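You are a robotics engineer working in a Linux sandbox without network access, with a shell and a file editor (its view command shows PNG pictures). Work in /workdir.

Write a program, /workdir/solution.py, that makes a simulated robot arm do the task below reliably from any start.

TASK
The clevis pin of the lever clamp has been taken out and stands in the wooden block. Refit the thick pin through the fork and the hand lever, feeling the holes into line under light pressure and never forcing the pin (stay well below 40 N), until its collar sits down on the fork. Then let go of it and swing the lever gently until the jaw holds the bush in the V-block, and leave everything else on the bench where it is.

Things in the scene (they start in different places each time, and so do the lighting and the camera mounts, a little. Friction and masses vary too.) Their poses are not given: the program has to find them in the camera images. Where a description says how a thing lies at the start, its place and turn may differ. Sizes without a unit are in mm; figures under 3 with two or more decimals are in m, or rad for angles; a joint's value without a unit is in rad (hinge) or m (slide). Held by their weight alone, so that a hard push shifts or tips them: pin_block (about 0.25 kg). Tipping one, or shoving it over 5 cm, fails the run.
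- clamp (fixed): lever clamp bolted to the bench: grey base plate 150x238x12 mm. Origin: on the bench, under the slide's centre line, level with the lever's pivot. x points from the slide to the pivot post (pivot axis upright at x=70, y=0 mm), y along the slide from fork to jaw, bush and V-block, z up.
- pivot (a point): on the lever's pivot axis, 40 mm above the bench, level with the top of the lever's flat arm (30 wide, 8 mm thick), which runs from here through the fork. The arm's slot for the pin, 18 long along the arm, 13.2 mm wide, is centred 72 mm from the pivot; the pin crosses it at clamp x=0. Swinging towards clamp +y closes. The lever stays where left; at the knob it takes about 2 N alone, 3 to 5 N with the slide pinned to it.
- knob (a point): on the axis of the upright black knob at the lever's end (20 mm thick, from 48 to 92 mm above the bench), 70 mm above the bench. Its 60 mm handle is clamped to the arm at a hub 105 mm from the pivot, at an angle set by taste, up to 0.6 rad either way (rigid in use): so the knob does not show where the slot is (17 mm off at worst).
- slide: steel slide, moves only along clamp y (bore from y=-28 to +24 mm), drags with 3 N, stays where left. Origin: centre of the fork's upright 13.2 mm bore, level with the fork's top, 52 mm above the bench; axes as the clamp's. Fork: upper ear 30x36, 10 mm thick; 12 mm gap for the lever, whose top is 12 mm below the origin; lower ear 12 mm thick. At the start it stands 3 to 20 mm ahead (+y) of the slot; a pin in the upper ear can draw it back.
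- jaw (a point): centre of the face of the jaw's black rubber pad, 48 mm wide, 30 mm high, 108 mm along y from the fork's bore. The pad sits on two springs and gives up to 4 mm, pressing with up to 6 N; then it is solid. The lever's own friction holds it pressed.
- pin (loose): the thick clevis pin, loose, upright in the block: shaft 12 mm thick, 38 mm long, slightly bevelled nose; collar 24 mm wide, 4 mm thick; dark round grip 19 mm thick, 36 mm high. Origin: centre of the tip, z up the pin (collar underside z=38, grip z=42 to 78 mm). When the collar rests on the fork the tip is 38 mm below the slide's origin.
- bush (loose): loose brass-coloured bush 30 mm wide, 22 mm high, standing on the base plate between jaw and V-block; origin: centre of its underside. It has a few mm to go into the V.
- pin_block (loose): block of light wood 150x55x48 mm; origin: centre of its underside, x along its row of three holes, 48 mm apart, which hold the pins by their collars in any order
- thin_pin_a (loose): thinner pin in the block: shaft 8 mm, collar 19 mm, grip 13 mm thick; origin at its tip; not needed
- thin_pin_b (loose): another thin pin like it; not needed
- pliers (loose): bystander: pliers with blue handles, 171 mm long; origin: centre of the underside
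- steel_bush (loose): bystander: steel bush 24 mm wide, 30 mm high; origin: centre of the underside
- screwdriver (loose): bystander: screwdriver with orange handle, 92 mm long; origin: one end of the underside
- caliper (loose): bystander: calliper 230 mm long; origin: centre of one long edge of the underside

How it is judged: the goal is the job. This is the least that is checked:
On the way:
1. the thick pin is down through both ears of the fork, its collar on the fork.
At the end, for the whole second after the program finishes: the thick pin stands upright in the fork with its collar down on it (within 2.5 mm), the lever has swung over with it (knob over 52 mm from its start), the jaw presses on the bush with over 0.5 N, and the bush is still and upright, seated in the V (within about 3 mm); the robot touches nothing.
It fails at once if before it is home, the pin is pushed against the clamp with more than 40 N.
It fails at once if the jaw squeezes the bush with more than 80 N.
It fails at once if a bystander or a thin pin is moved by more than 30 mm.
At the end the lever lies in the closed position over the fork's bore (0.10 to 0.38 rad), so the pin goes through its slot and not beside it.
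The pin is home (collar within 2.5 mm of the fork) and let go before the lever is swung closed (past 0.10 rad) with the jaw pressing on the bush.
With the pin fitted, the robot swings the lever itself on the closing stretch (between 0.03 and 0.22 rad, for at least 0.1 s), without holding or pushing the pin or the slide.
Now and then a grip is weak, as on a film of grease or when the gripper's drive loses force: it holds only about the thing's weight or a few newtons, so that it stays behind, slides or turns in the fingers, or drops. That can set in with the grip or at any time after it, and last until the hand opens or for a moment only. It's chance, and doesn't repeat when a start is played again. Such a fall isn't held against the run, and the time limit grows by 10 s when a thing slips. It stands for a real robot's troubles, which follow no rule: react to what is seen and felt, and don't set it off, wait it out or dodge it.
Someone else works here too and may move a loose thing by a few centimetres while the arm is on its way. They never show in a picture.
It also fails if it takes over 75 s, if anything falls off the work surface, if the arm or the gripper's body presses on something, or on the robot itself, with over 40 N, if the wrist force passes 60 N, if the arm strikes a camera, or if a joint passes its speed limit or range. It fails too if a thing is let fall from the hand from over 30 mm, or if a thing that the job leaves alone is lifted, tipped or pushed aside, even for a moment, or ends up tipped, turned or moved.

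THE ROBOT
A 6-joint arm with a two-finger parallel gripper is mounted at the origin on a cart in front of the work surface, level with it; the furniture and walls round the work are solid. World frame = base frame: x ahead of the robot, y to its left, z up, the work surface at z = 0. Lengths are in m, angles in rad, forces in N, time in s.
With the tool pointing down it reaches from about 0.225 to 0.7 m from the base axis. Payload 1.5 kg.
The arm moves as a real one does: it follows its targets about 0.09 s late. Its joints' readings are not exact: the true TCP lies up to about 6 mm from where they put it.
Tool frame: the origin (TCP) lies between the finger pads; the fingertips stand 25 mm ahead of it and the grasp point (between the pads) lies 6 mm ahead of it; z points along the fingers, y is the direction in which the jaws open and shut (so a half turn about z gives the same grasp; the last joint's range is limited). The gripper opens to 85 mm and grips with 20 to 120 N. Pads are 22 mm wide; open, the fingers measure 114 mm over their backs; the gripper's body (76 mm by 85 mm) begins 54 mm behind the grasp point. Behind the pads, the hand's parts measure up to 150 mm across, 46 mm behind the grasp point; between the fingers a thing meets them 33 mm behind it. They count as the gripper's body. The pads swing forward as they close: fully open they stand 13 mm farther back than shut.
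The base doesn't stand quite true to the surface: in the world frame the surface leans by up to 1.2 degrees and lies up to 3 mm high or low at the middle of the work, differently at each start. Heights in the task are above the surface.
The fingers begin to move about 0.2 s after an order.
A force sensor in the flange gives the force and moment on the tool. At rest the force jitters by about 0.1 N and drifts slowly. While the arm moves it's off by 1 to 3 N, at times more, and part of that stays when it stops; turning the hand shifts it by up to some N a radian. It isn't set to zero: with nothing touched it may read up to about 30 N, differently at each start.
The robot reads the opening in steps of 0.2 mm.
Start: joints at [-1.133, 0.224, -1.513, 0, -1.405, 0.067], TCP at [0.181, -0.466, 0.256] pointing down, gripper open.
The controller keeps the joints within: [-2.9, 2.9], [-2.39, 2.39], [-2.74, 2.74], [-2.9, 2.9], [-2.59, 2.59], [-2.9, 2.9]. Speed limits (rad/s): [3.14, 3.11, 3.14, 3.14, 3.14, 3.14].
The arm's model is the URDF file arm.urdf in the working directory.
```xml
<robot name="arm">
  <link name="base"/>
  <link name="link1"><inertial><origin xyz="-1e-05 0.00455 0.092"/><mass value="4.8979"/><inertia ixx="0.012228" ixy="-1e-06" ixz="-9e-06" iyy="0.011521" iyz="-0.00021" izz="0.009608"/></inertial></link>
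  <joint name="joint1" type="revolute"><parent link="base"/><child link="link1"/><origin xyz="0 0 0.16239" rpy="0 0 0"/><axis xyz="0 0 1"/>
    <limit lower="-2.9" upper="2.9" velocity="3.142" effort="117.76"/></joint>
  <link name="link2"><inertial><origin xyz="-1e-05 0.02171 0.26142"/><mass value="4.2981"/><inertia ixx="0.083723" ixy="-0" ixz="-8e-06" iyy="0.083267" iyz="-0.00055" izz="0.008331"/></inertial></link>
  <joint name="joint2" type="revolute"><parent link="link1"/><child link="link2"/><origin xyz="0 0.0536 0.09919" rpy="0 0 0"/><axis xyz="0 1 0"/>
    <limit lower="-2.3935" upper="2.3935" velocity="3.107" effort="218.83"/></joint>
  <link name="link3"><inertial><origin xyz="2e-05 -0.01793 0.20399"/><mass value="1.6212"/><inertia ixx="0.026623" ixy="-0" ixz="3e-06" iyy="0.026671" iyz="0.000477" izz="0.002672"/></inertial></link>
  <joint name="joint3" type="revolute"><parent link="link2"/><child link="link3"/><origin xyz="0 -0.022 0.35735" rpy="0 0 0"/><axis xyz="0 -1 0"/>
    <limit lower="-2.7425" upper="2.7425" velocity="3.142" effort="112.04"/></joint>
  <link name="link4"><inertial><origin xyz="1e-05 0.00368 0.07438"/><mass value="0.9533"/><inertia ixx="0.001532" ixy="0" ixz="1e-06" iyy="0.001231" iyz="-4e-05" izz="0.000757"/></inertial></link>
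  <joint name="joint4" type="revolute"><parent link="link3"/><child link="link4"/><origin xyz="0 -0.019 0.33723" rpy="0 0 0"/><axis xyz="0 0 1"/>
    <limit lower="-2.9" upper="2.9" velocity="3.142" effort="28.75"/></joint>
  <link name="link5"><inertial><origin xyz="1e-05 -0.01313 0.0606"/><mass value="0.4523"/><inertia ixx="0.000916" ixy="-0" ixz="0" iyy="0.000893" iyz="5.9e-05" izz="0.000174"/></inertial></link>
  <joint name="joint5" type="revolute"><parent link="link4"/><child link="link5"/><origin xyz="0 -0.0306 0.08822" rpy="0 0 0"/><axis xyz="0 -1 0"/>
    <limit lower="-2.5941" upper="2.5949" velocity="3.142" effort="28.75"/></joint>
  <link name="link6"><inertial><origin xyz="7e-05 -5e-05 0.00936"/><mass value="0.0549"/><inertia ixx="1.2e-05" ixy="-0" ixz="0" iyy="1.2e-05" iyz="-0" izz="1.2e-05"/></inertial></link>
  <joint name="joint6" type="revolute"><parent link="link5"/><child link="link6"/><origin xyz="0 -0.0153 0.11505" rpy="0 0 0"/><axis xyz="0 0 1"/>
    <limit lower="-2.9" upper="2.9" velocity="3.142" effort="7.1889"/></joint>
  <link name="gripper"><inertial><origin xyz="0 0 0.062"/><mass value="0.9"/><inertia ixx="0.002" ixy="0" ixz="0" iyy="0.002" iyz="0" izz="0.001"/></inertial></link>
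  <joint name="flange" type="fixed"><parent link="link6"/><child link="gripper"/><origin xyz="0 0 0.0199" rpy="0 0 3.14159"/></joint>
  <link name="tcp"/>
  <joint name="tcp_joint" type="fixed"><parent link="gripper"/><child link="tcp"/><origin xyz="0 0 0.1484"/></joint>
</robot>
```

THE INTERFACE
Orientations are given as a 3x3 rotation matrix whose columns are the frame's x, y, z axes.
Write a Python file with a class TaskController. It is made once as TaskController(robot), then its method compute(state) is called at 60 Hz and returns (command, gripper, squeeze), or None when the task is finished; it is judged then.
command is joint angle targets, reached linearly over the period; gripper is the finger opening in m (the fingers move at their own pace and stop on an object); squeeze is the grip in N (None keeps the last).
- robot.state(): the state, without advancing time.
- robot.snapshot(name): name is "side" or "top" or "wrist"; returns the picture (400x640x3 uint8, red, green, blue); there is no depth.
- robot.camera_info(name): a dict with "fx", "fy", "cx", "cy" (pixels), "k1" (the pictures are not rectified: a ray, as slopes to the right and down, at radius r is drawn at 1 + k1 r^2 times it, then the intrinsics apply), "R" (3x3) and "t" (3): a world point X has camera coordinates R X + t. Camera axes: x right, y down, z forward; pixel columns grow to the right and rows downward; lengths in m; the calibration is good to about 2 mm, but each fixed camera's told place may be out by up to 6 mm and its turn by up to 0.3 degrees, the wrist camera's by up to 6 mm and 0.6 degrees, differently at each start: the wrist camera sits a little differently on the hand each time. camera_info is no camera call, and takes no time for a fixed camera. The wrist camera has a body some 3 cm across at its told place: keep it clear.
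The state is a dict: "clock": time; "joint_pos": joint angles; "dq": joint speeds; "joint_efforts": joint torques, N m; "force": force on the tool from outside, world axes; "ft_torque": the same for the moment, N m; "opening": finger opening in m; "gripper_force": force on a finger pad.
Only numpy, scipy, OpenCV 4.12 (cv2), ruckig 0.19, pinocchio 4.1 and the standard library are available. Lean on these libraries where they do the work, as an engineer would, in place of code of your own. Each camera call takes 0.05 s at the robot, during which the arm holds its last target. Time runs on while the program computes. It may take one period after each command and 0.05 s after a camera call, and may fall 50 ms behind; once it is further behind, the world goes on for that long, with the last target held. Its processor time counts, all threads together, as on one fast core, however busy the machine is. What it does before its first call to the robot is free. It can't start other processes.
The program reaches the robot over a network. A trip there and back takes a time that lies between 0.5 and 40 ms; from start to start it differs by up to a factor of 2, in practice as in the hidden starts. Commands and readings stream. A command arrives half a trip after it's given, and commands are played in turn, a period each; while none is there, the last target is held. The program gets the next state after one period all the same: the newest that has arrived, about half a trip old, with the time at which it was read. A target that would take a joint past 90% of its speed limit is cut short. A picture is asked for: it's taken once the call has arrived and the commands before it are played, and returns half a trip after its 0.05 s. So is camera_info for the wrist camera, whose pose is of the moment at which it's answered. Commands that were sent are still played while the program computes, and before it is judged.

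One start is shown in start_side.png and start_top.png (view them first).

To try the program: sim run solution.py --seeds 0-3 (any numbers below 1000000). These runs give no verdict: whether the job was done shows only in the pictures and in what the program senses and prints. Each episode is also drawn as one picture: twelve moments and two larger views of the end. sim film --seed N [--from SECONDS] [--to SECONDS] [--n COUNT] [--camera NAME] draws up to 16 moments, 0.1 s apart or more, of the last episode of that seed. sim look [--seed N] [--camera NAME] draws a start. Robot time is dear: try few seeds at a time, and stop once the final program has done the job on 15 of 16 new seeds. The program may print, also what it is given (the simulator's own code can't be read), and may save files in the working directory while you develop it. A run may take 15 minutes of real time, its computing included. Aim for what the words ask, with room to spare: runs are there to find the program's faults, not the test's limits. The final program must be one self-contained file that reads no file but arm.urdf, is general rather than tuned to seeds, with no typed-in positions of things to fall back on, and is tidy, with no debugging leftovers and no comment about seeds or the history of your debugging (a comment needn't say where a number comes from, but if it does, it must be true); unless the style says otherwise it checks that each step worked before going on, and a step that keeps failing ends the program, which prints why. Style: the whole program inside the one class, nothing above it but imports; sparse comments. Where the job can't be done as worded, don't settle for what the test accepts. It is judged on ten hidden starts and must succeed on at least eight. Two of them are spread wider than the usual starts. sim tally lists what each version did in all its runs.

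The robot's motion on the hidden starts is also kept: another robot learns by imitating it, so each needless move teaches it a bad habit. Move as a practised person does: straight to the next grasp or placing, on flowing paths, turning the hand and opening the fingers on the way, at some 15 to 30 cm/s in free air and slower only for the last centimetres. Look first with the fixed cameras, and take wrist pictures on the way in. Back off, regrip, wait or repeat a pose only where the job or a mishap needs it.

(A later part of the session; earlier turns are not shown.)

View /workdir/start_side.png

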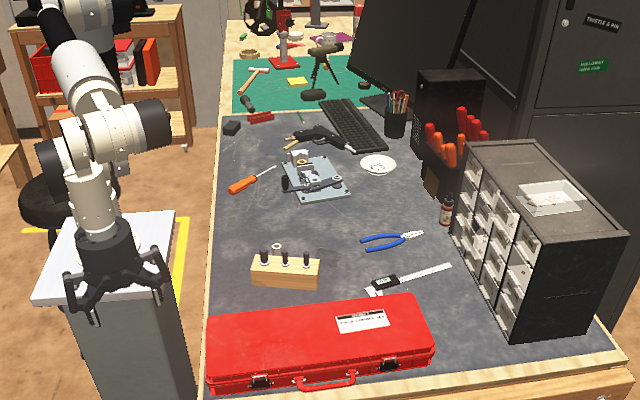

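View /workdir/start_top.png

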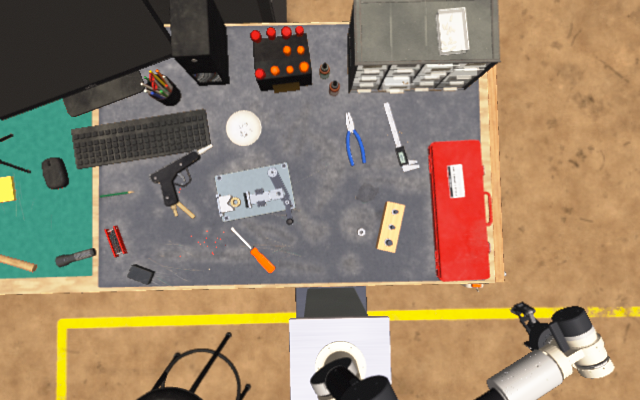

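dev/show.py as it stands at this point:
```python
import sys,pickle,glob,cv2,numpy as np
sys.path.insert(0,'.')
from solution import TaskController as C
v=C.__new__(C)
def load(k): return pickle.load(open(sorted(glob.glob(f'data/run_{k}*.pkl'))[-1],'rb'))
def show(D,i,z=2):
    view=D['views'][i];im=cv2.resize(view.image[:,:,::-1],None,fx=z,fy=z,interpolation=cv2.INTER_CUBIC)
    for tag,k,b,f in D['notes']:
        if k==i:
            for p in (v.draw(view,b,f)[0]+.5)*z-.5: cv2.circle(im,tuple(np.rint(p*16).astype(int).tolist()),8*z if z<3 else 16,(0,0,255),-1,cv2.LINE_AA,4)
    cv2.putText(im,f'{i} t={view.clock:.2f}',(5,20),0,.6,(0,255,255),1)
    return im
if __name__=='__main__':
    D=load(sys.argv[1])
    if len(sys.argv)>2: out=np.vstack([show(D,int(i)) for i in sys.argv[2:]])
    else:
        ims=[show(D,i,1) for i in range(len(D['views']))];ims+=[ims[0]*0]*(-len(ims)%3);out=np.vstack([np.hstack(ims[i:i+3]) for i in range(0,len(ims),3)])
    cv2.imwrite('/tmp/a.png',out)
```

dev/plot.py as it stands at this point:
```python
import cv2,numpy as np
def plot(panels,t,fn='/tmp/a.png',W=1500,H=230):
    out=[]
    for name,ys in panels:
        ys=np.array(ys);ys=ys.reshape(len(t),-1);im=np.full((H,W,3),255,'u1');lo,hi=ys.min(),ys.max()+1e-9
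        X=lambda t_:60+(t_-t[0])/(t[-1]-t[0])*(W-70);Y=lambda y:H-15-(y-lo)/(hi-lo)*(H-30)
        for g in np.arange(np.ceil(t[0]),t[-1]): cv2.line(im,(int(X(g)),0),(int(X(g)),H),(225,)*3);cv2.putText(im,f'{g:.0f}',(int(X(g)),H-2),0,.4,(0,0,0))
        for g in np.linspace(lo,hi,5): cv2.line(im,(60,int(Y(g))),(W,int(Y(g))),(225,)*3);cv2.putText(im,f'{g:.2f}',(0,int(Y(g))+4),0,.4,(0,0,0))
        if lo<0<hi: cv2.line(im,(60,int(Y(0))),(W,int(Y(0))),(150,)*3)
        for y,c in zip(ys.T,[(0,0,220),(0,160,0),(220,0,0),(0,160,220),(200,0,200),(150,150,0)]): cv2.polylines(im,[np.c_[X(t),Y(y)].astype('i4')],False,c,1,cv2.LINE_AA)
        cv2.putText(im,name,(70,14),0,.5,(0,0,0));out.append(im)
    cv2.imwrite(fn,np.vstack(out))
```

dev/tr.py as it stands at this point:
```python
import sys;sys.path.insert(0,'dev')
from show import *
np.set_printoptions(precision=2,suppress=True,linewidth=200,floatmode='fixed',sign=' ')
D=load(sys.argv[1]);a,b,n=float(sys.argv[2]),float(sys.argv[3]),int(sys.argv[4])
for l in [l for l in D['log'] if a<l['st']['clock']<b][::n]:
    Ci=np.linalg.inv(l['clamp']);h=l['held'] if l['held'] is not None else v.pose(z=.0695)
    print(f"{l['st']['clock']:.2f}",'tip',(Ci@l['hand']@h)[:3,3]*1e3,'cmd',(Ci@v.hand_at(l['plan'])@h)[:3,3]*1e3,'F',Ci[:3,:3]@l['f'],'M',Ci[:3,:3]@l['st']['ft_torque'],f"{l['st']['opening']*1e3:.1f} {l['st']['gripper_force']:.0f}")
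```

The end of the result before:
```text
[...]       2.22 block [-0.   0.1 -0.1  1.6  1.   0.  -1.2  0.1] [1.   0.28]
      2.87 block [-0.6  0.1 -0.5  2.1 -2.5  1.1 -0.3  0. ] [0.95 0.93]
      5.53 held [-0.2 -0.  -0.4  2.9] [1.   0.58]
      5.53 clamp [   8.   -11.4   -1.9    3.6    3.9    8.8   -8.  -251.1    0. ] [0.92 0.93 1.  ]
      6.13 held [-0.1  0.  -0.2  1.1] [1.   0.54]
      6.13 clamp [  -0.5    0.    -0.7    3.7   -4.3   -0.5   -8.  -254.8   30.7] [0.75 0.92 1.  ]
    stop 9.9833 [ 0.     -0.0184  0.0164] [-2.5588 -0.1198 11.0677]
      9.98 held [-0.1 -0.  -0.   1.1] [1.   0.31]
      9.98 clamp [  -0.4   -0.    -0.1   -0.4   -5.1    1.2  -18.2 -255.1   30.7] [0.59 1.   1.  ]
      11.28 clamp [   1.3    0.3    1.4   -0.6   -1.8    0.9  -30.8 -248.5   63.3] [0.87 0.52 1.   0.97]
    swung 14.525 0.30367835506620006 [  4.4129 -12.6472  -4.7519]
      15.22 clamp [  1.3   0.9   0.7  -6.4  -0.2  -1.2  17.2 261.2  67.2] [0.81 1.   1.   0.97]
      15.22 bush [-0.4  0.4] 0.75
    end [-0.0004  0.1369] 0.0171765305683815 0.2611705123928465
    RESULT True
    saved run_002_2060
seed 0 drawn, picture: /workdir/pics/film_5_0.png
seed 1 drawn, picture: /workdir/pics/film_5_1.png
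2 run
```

```bash
cd /workdir; cat > dev/pl.py <<'E'
import sys;sys.path.insert(0,'dev')
from show import *;from plot import plot
D=load(sys.argv[1]);L=D['log']
if len(sys.argv)>2: L=[l for l in L if float(sys.argv[2])<l['st']['clock']<float(sys.argv[3])]
t=np.array([l['st']['clock'] for l in L]);Ci=np.linalg.inv(L[-1]['clamp'])
h=np.array([(Ci@l['hand'])[:3,3] for l in L])*1e3;c=np.array([v.apply(Ci,l['plan'][:3]) for l in L])*1e3
ti=np.maximum.accumulate(np.r_[t[1:]-1/60,t[-1]])
cd=np.array([np.interp(t-.102,ti,c[:,k]) for k in range(3)]).T
sp=np.linalg.norm(np.diff(h,axis=0),axis=1)/np.maximum(np.diff(t),1e-3)
plot([('hand x y z-70',h-[0,0,70]),('hand-plan',np.clip(h-cd,-4,4)),('speed',np.r_[0,sp]),('force',[Ci[:3,:3]@l['f'] for l in L]),('opening',[l['st']['opening']*1e3 for l in L])],t,H=240)
E
python3 dev/pl.py 002; python3 dev/tr.py 002 6.1 10.1 5
```

View /tmp/a.png

View /workdir/pics/film_5_1.png

```text
6.12 tip [-1.61 -8.64 59.09] cmd [ 0.00 -8.01 58.00] F [-3.02  1.15 -0.74] M [-0.03  0.09 -0.14] 17.5 58
6.27 tip [-0.06 -8.67 56.73] cmd [ 0.46 -7.85 57.63] F [-0.74  0.50  0.24] M [-0.01  0.12 -0.12] 17.5 58
6.35 tip [ 0.69 -8.52 56.70] cmd [ 0.28 -7.90 55.59] F [-1.13  0.40 -0.37] M [ 0.00  0.10 -0.16] 17.5 58
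6.43 tip [ 1.38 -8.32 55.63] cmd [ 0.15 -7.94 53.73] F [-0.19  0.58  0.52] M [-0.02  0.10 -0.14] 17.5 58
6.52 tip [ 0.47 -8.28 53.43] cmd [ 0.15 -7.94 52.56] F [-0.43 -0.28 -0.20] M [-0.01  0.11 -0.14] 17.5 58
6.60 tip [-0.03 -8.20 52.17] cmd [ 0.15 -7.94 51.39] F [-0.28  0.27 -0.07] M [ 0.01  0.10 -0.15] 17.5 58
6.68 tip [ 0.22 -8.24 51.68] cmd [ 0.15 -7.94 50.23] F [-0.48  0.07  0.30] M [-0.02  0.10 -0.15] 17.5 58
6.77 tip [ 0.45 -8.27 51.21] cmd [ 0.15 -7.94 49.06] F [-0.30  0.14  0.36] M [-0.00  0.11 -0.15] 17.5 58
6.85 tip [ 0.53 -8.23 50.69] cmd [ 0.15 -7.94 47.89] F [-0.59  0.65 -0.02] M [ 0.07  0.18 -0.15] 17.5 58
6.93 tip [ 0.62 -8.20 50.17] cmd [ 0.15 -7.94 46.73] F [-1.19  1.03  0.24] M [ 0.14  0.25 -0.15] 17.5 59
7.02 tip [ 0.57 -8.19 48.92] cmd [ 0.14 -7.94 45.56] F [-0.91  0.74  0.56] M [ 0.14  0.24 -0.15] 17.5 58
7.10 tip [ 0.47 -8.20 47.08] cmd [ 0.14 -7.94 44.39] F [-0.93  0.59  0.46] M [ 0.09  0.19 -0.15] 17.5 58
7.18 tip [ 0.38 -8.20 45.38] cmd [ 0.15 -8.83 43.13] F [-0.96  0.63 -0.11] M [ 0.04  0.11 -0.16] 17.5 58
7.27 tip [ 0.40 -8.28 43.98] cmd [  0.14 -11.07  42.24] F [-1.01  0.88  0.31] M [ 0.26  0.23 -0.13] 17.5 58
7.35 tip [ 0.03 -8.82 42.49] cmd [  0.12 -13.25  41.82] F [-1.20  3.59  0.97] M [ 0.77  0.14 -0.15] 17.5 59
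7.43 tip [  0.15 -10.62  42.22] cmd [  0.12 -15.15  41.80] F [-1.20  4.96  8.54] M [ 1.07  0.30 -0.16] 17.5 60
7.52 tip [  0.17 -12.68  42.19] cmd [  0.11 -16.55  41.80] F [-1.54  4.95  9.00] M [ 1.07  0.33 -0.15] 17.5 60
7.60 tip [  0.23 -14.36  42.13] cmd [  0.06 -17.47  41.80] F [-1.55  4.87  8.13] M [ 1.06  0.35 -0.13] 17.5 60
7.68 tip [  0.20 -15.52  42.00] cmd [  0.04 -17.98  41.80] F [-1.28  4.04  7.16] M [ 0.99  0.29 -0.14] 17.5 60
7.77 tip [  0.04 -16.22  41.76] cmd [  0.04 -18.40  41.80] F [-0.62  3.93  5.57] M [ 0.89  0.14 -0.13] 17.5 59
7.85 tip [ -0.35 -16.82  41.11] cmd [  0.04 -18.69  41.38] F [ 0.12  3.65  0.64] M [ 0.68 -0.08 -0.14] 17.5 59
7.93 tip [ -0.61 -17.31  40.64] cmd [  0.04 -18.85  40.71] F [ 1.15  3.22  0.84] M [ 0.66 -0.29 -0.13] 17.5 59
8.02 tip [ -0.82 -17.61  40.20] cmd [  0.10 -18.98  40.06] F [ 2.33  3.40  1.22] M [ 0.66 -0.50 -0.15] 17.5 59
8.10 tip [ -0.78 -17.87  39.70] cmd [  0.18 -19.06  39.42] F [ 1.98  3.31  1.14] M [ 0.67 -0.39 -0.16] 17.5 59
8.18 tip [ -0.66 -18.11  39.09] cmd [  0.23 -19.10  38.78] F [ 1.75  3.25  0.86] M [ 0.65 -0.30 -0.13] 17.5 59
8.27 tip [ -0.54 -18.28  38.50] cmd [  0.25 -19.10  38.11] F [ 0.76  3.41  0.67] M [ 0.66 -0.19 -0.14] 17.5 59
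8.35 tip [ -0.36 -18.36  37.97] cmd [  0.25 -19.10  37.45] F [ 0.15  3.19  0.83] M [ 0.66 -0.03 -0.16] 17.5 59
8.43 tip [ -0.15 -18.41  37.51] cmd [  0.25 -19.10  36.80] F [-0.38  3.36  0.87] M [ 0.67  0.11 -0.13] 17.5 59
8.52 tip [  0.07 -18.46  37.08] cmd [  0.25 -19.10  36.13] F [-1.24  3.32  0.93] M [ 0.65  0.29 -0.15] 17.5 59
8.60 tip [  0.27 -18.51  36.64] cmd [  0.20 -19.00  35.11] F [-2.13  3.64  0.75] M [ 0.69  0.47 -0.15] 17.5 59
8.68 tip [  0.54 -18.54  36.12] cmd [  0.10 -18.83  33.95] F [-3.42  4.20  1.08] M [ 0.86  0.76 -0.17] 17.5 59
8.77 tip [  0.53 -18.61  35.06] cmd [ -0.04 -18.63  32.78] F [-3.06  4.88  1.45] M [ 1.09  0.70 -0.14] 17.5 59
8.85 tip [  0.41 -18.62  33.69] cmd [ -0.14 -18.41  31.61] F [-2.47  4.69  1.31] M [ 1.03  0.54 -0.14] 17.5 59
8.93 tip [  0.45 -18.56  32.57] cmd [ -0.24 -18.21  30.45] F [-2.76  4.09  0.86] M [ 0.82  0.52 -0.14] 17.5 59
9.02 tip [  0.49 -18.41  31.35] cmd [ -0.32 -18.10  29.28] F [-2.05  1.75  0.37] M [ 0.33  0.43 -0.16] 17.5 59
9.10 tip [  0.47 -18.32  30.06] cmd [ -0.35 -18.10  28.11] F [-1.37  0.49  0.25] M [ 0.10  0.28 -0.15] 17.5 59
9.18 tip [  0.39 -18.32  28.84] cmd [ -0.36 -18.10  26.95] F [-0.96  0.26  0.50] M [ 0.06  0.22 -0.13] 17.5 59
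9.27 tip [  0.25 -18.31  27.61] cmd [ -0.36 -18.10  25.72] F [-0.46  0.46  0.30] M [ 0.02  0.17 -0.14] 17.5 59
9.35 tip [  0.17 -18.31  26.36] cmd [ -0.36 -18.10  23.70] F [-0.71  0.24  0.37] M [ 0.02  0.12 -0.14] 17.5 59
9.43 tip [  0.13 -18.32  24.68] cmd [ -0.36 -18.10  21.61] F [-0.56  0.39  0.19] M [ 0.00  0.11 -0.14] 17.5 59
9.52 tip [ -0.02 -18.31  22.51] cmd [ -0.36 -18.10  19.53] F [-0.49  0.20  0.10] M [-0.03  0.10 -0.14] 17.5 59
9.60 tip [ -0.19 -18.30  20.29] cmd [ -0.36 -18.10  17.45] F [-0.44  0.66  0.58] M [-0.02  0.10 -0.13] 17.5 59
9.68 tip [ -0.26 -18.30  18.17] cmd [ -0.36 -18.10  16.03] F [-0.17 -0.05  0.21] M [-0.02  0.11 -0.14] 17.5 59
9.77 tip [ -0.33 -18.31  16.42] cmd [ -0.36 -18.10  15.21] F [-0.31  0.59  3.81] M [ 0.14  0.14 -0.15] 17.5 59
9.85 tip [ -0.26 -18.31  16.35] cmd [ -0.37 -18.08  15.05] F [-1.48  1.56 10.99] M [ 0.22  0.35 -0.16] 17.5 60
9.93 tip [  0.03 -18.41  16.35] cmd [ -0.43 -18.07  15.05] F [-2.35  0.60 10.99] M [ 0.04  0.55 -0.14] 17.5 60
10.09 tip [  0.35 -18.36  16.70] cmd [ -0.12 -18.02  15.40] F [-2.50  0.61 11.13] M [ 0.03  0.57 -0.15] 17.5 60
```

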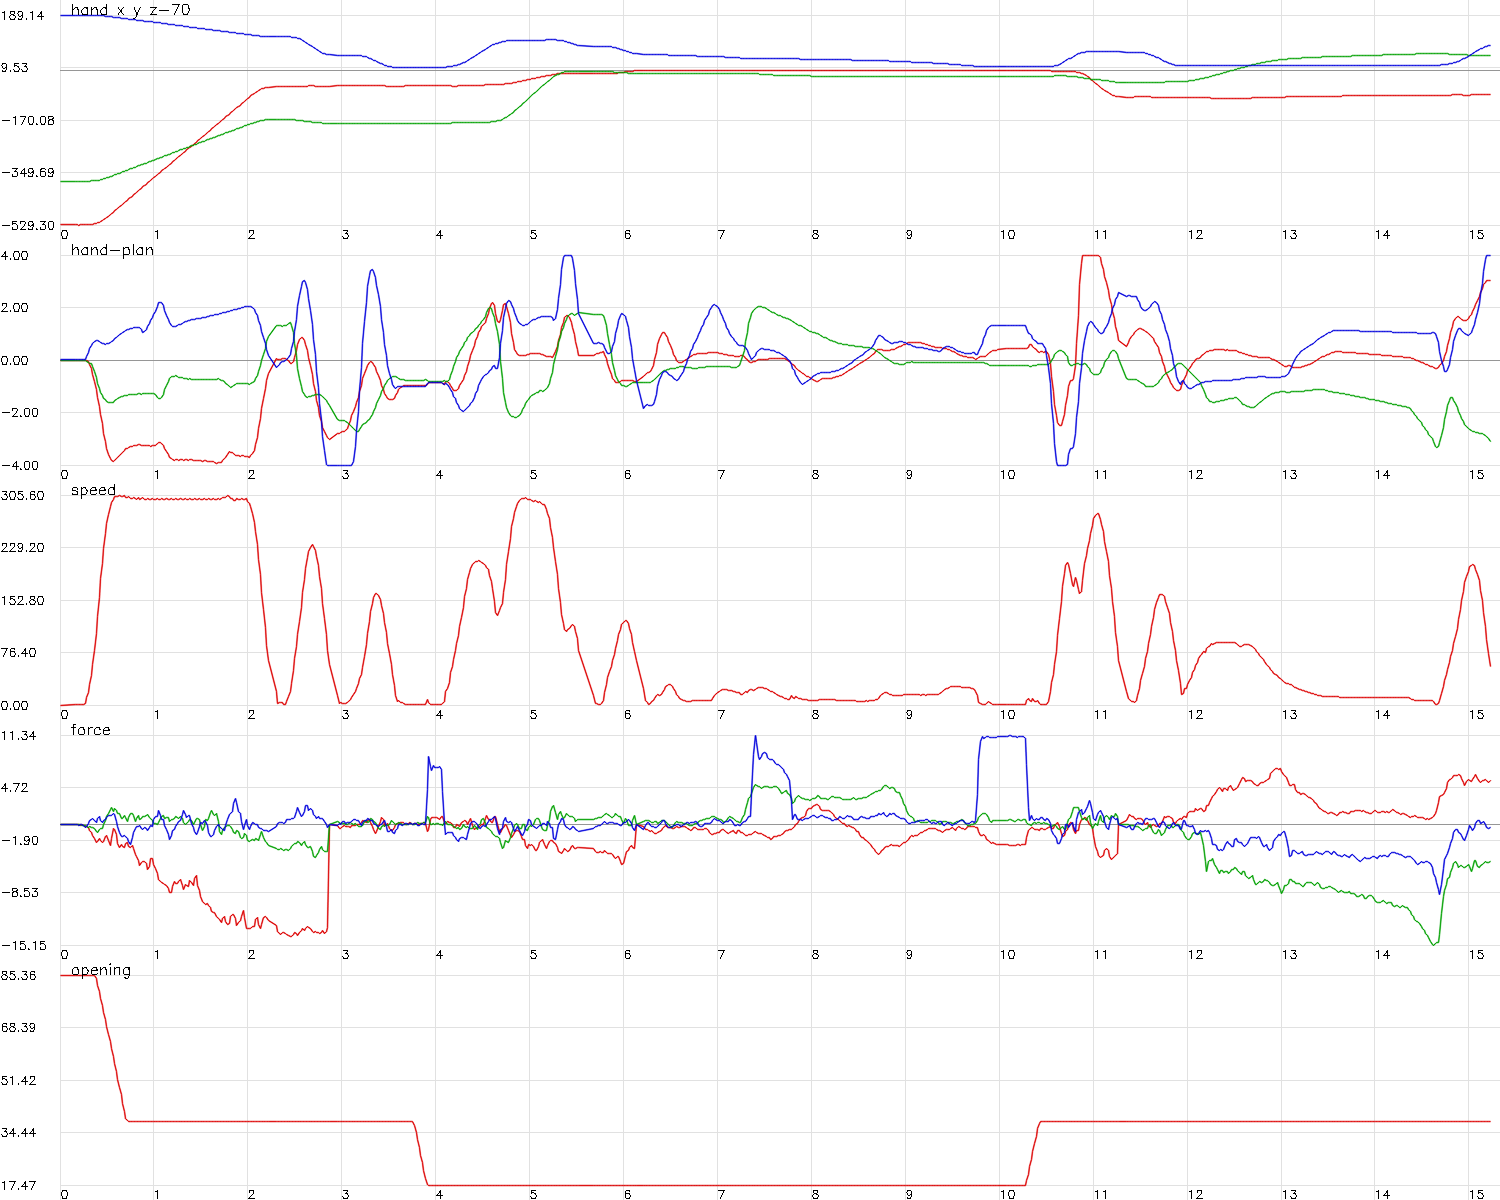

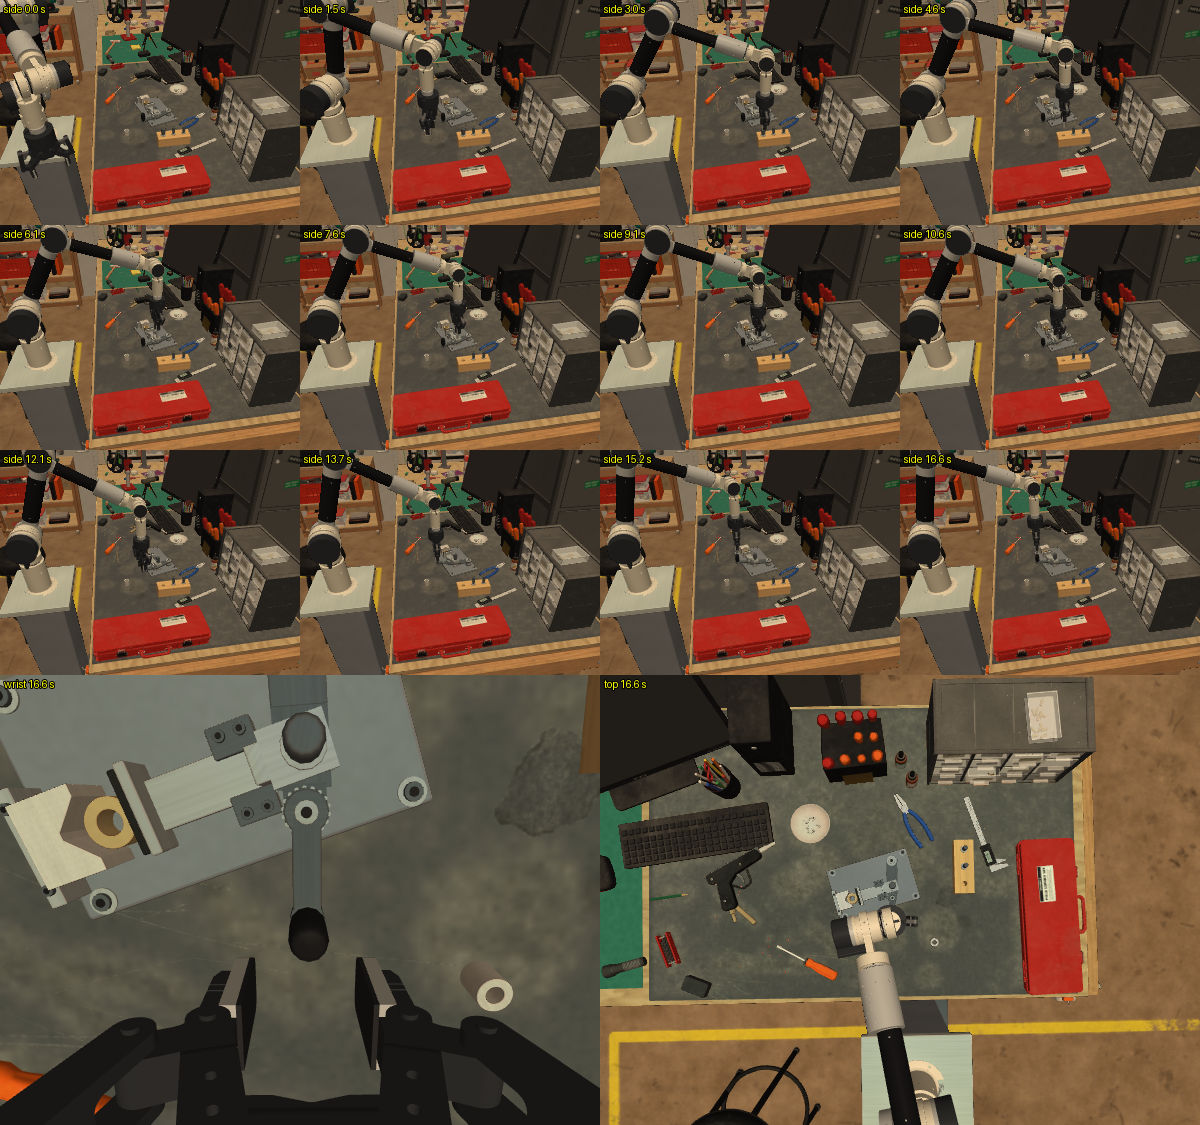

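```bash
cd /workdir; cat > dev/id3.py <<'E'
import sys;sys.path.insert(0,'dev')
from show import *
import pinocchio as pin
np.set_printoptions(precision=2,suppress=True,linewidth=200)
m=pin.buildModelFromUrdf('arm.urdf');d=m.createData()
for k in sys.argv[1:]:
    L=load(k)['log'];t=np.array([l['st']['clock'] for l in L]);q=np.array([l['st']['joint_pos'] for l in L]);e=np.array([l['st']['joint_efforts'] for l in L]);dq=np.array([l['st']['dq'] for l in L])
    a=np.gradient(dq,t,axis=0);r=e-np.array([pin.rnea(m,d,*x).copy() for x in zip(q,dq,a)])
    for j in (0,1,2,4,5):
        ok=(abs(dq[:,j])>.02)&(np.gradient(t)<.02)&((t<6.1)|((t>10.6)&(t<11.8)));A=np.c_[a[:,j],np.sign(dq[:,j]),dq[:,j],1+0*t][ok];w=np.linalg.lstsq(A,r[ok,j],rcond=None)[0];print(k,j+1,w,(A@w-r[ok,j]).std().round(2))
    print(np.diag(pin.crba(m,d,q[300])))
E
python3 dev/id3.py 000 001 002
```

```text
000 1 [2.3  2.81 5.37 2.81] 0.09
000 2 [ 6.3  12.59 16.25 -0.02] 0.52
000 3 [2.15 7.14 3.7  0.06] 0.17
000 5 [ 0.2   1.72  0.73 -0.06] 0.07
000 6 [0.01 0.43 0.22 0.  ] 0.01
[1.13 1.53 0.6  0.04 0.04 0.  ]
001 1 [ 2.29  5.86  5.34 -0.24] 0.1
001 2 [ 6.31 12.46 16.63 -0.01] 0.81
001 3 [2.19 7.1  3.74 0.06] 0.26
001 5 [ 0.18  1.67  0.84 -0.02] 0.02
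001 6 [0.01 0.43 0.21 0.  ] 0.01
[0.96 1.41 0.61 0.04 0.04 0.  ]
002 1 [2.32 5.9  5.4  0.  ] 0.11
002 2 [ 6.3  12.71 15.56  0.23] 0.75
002 3 [2.16 7.08 4.01 0.12] 0.18
002 5 [0.18 1.66 0.88 0.01] 0.02
002 6 [ 0.01  0.43  0.22 -0.  ] 0.01
[1.15 1.56 0.6  0.04 0.04 0.  ]
```

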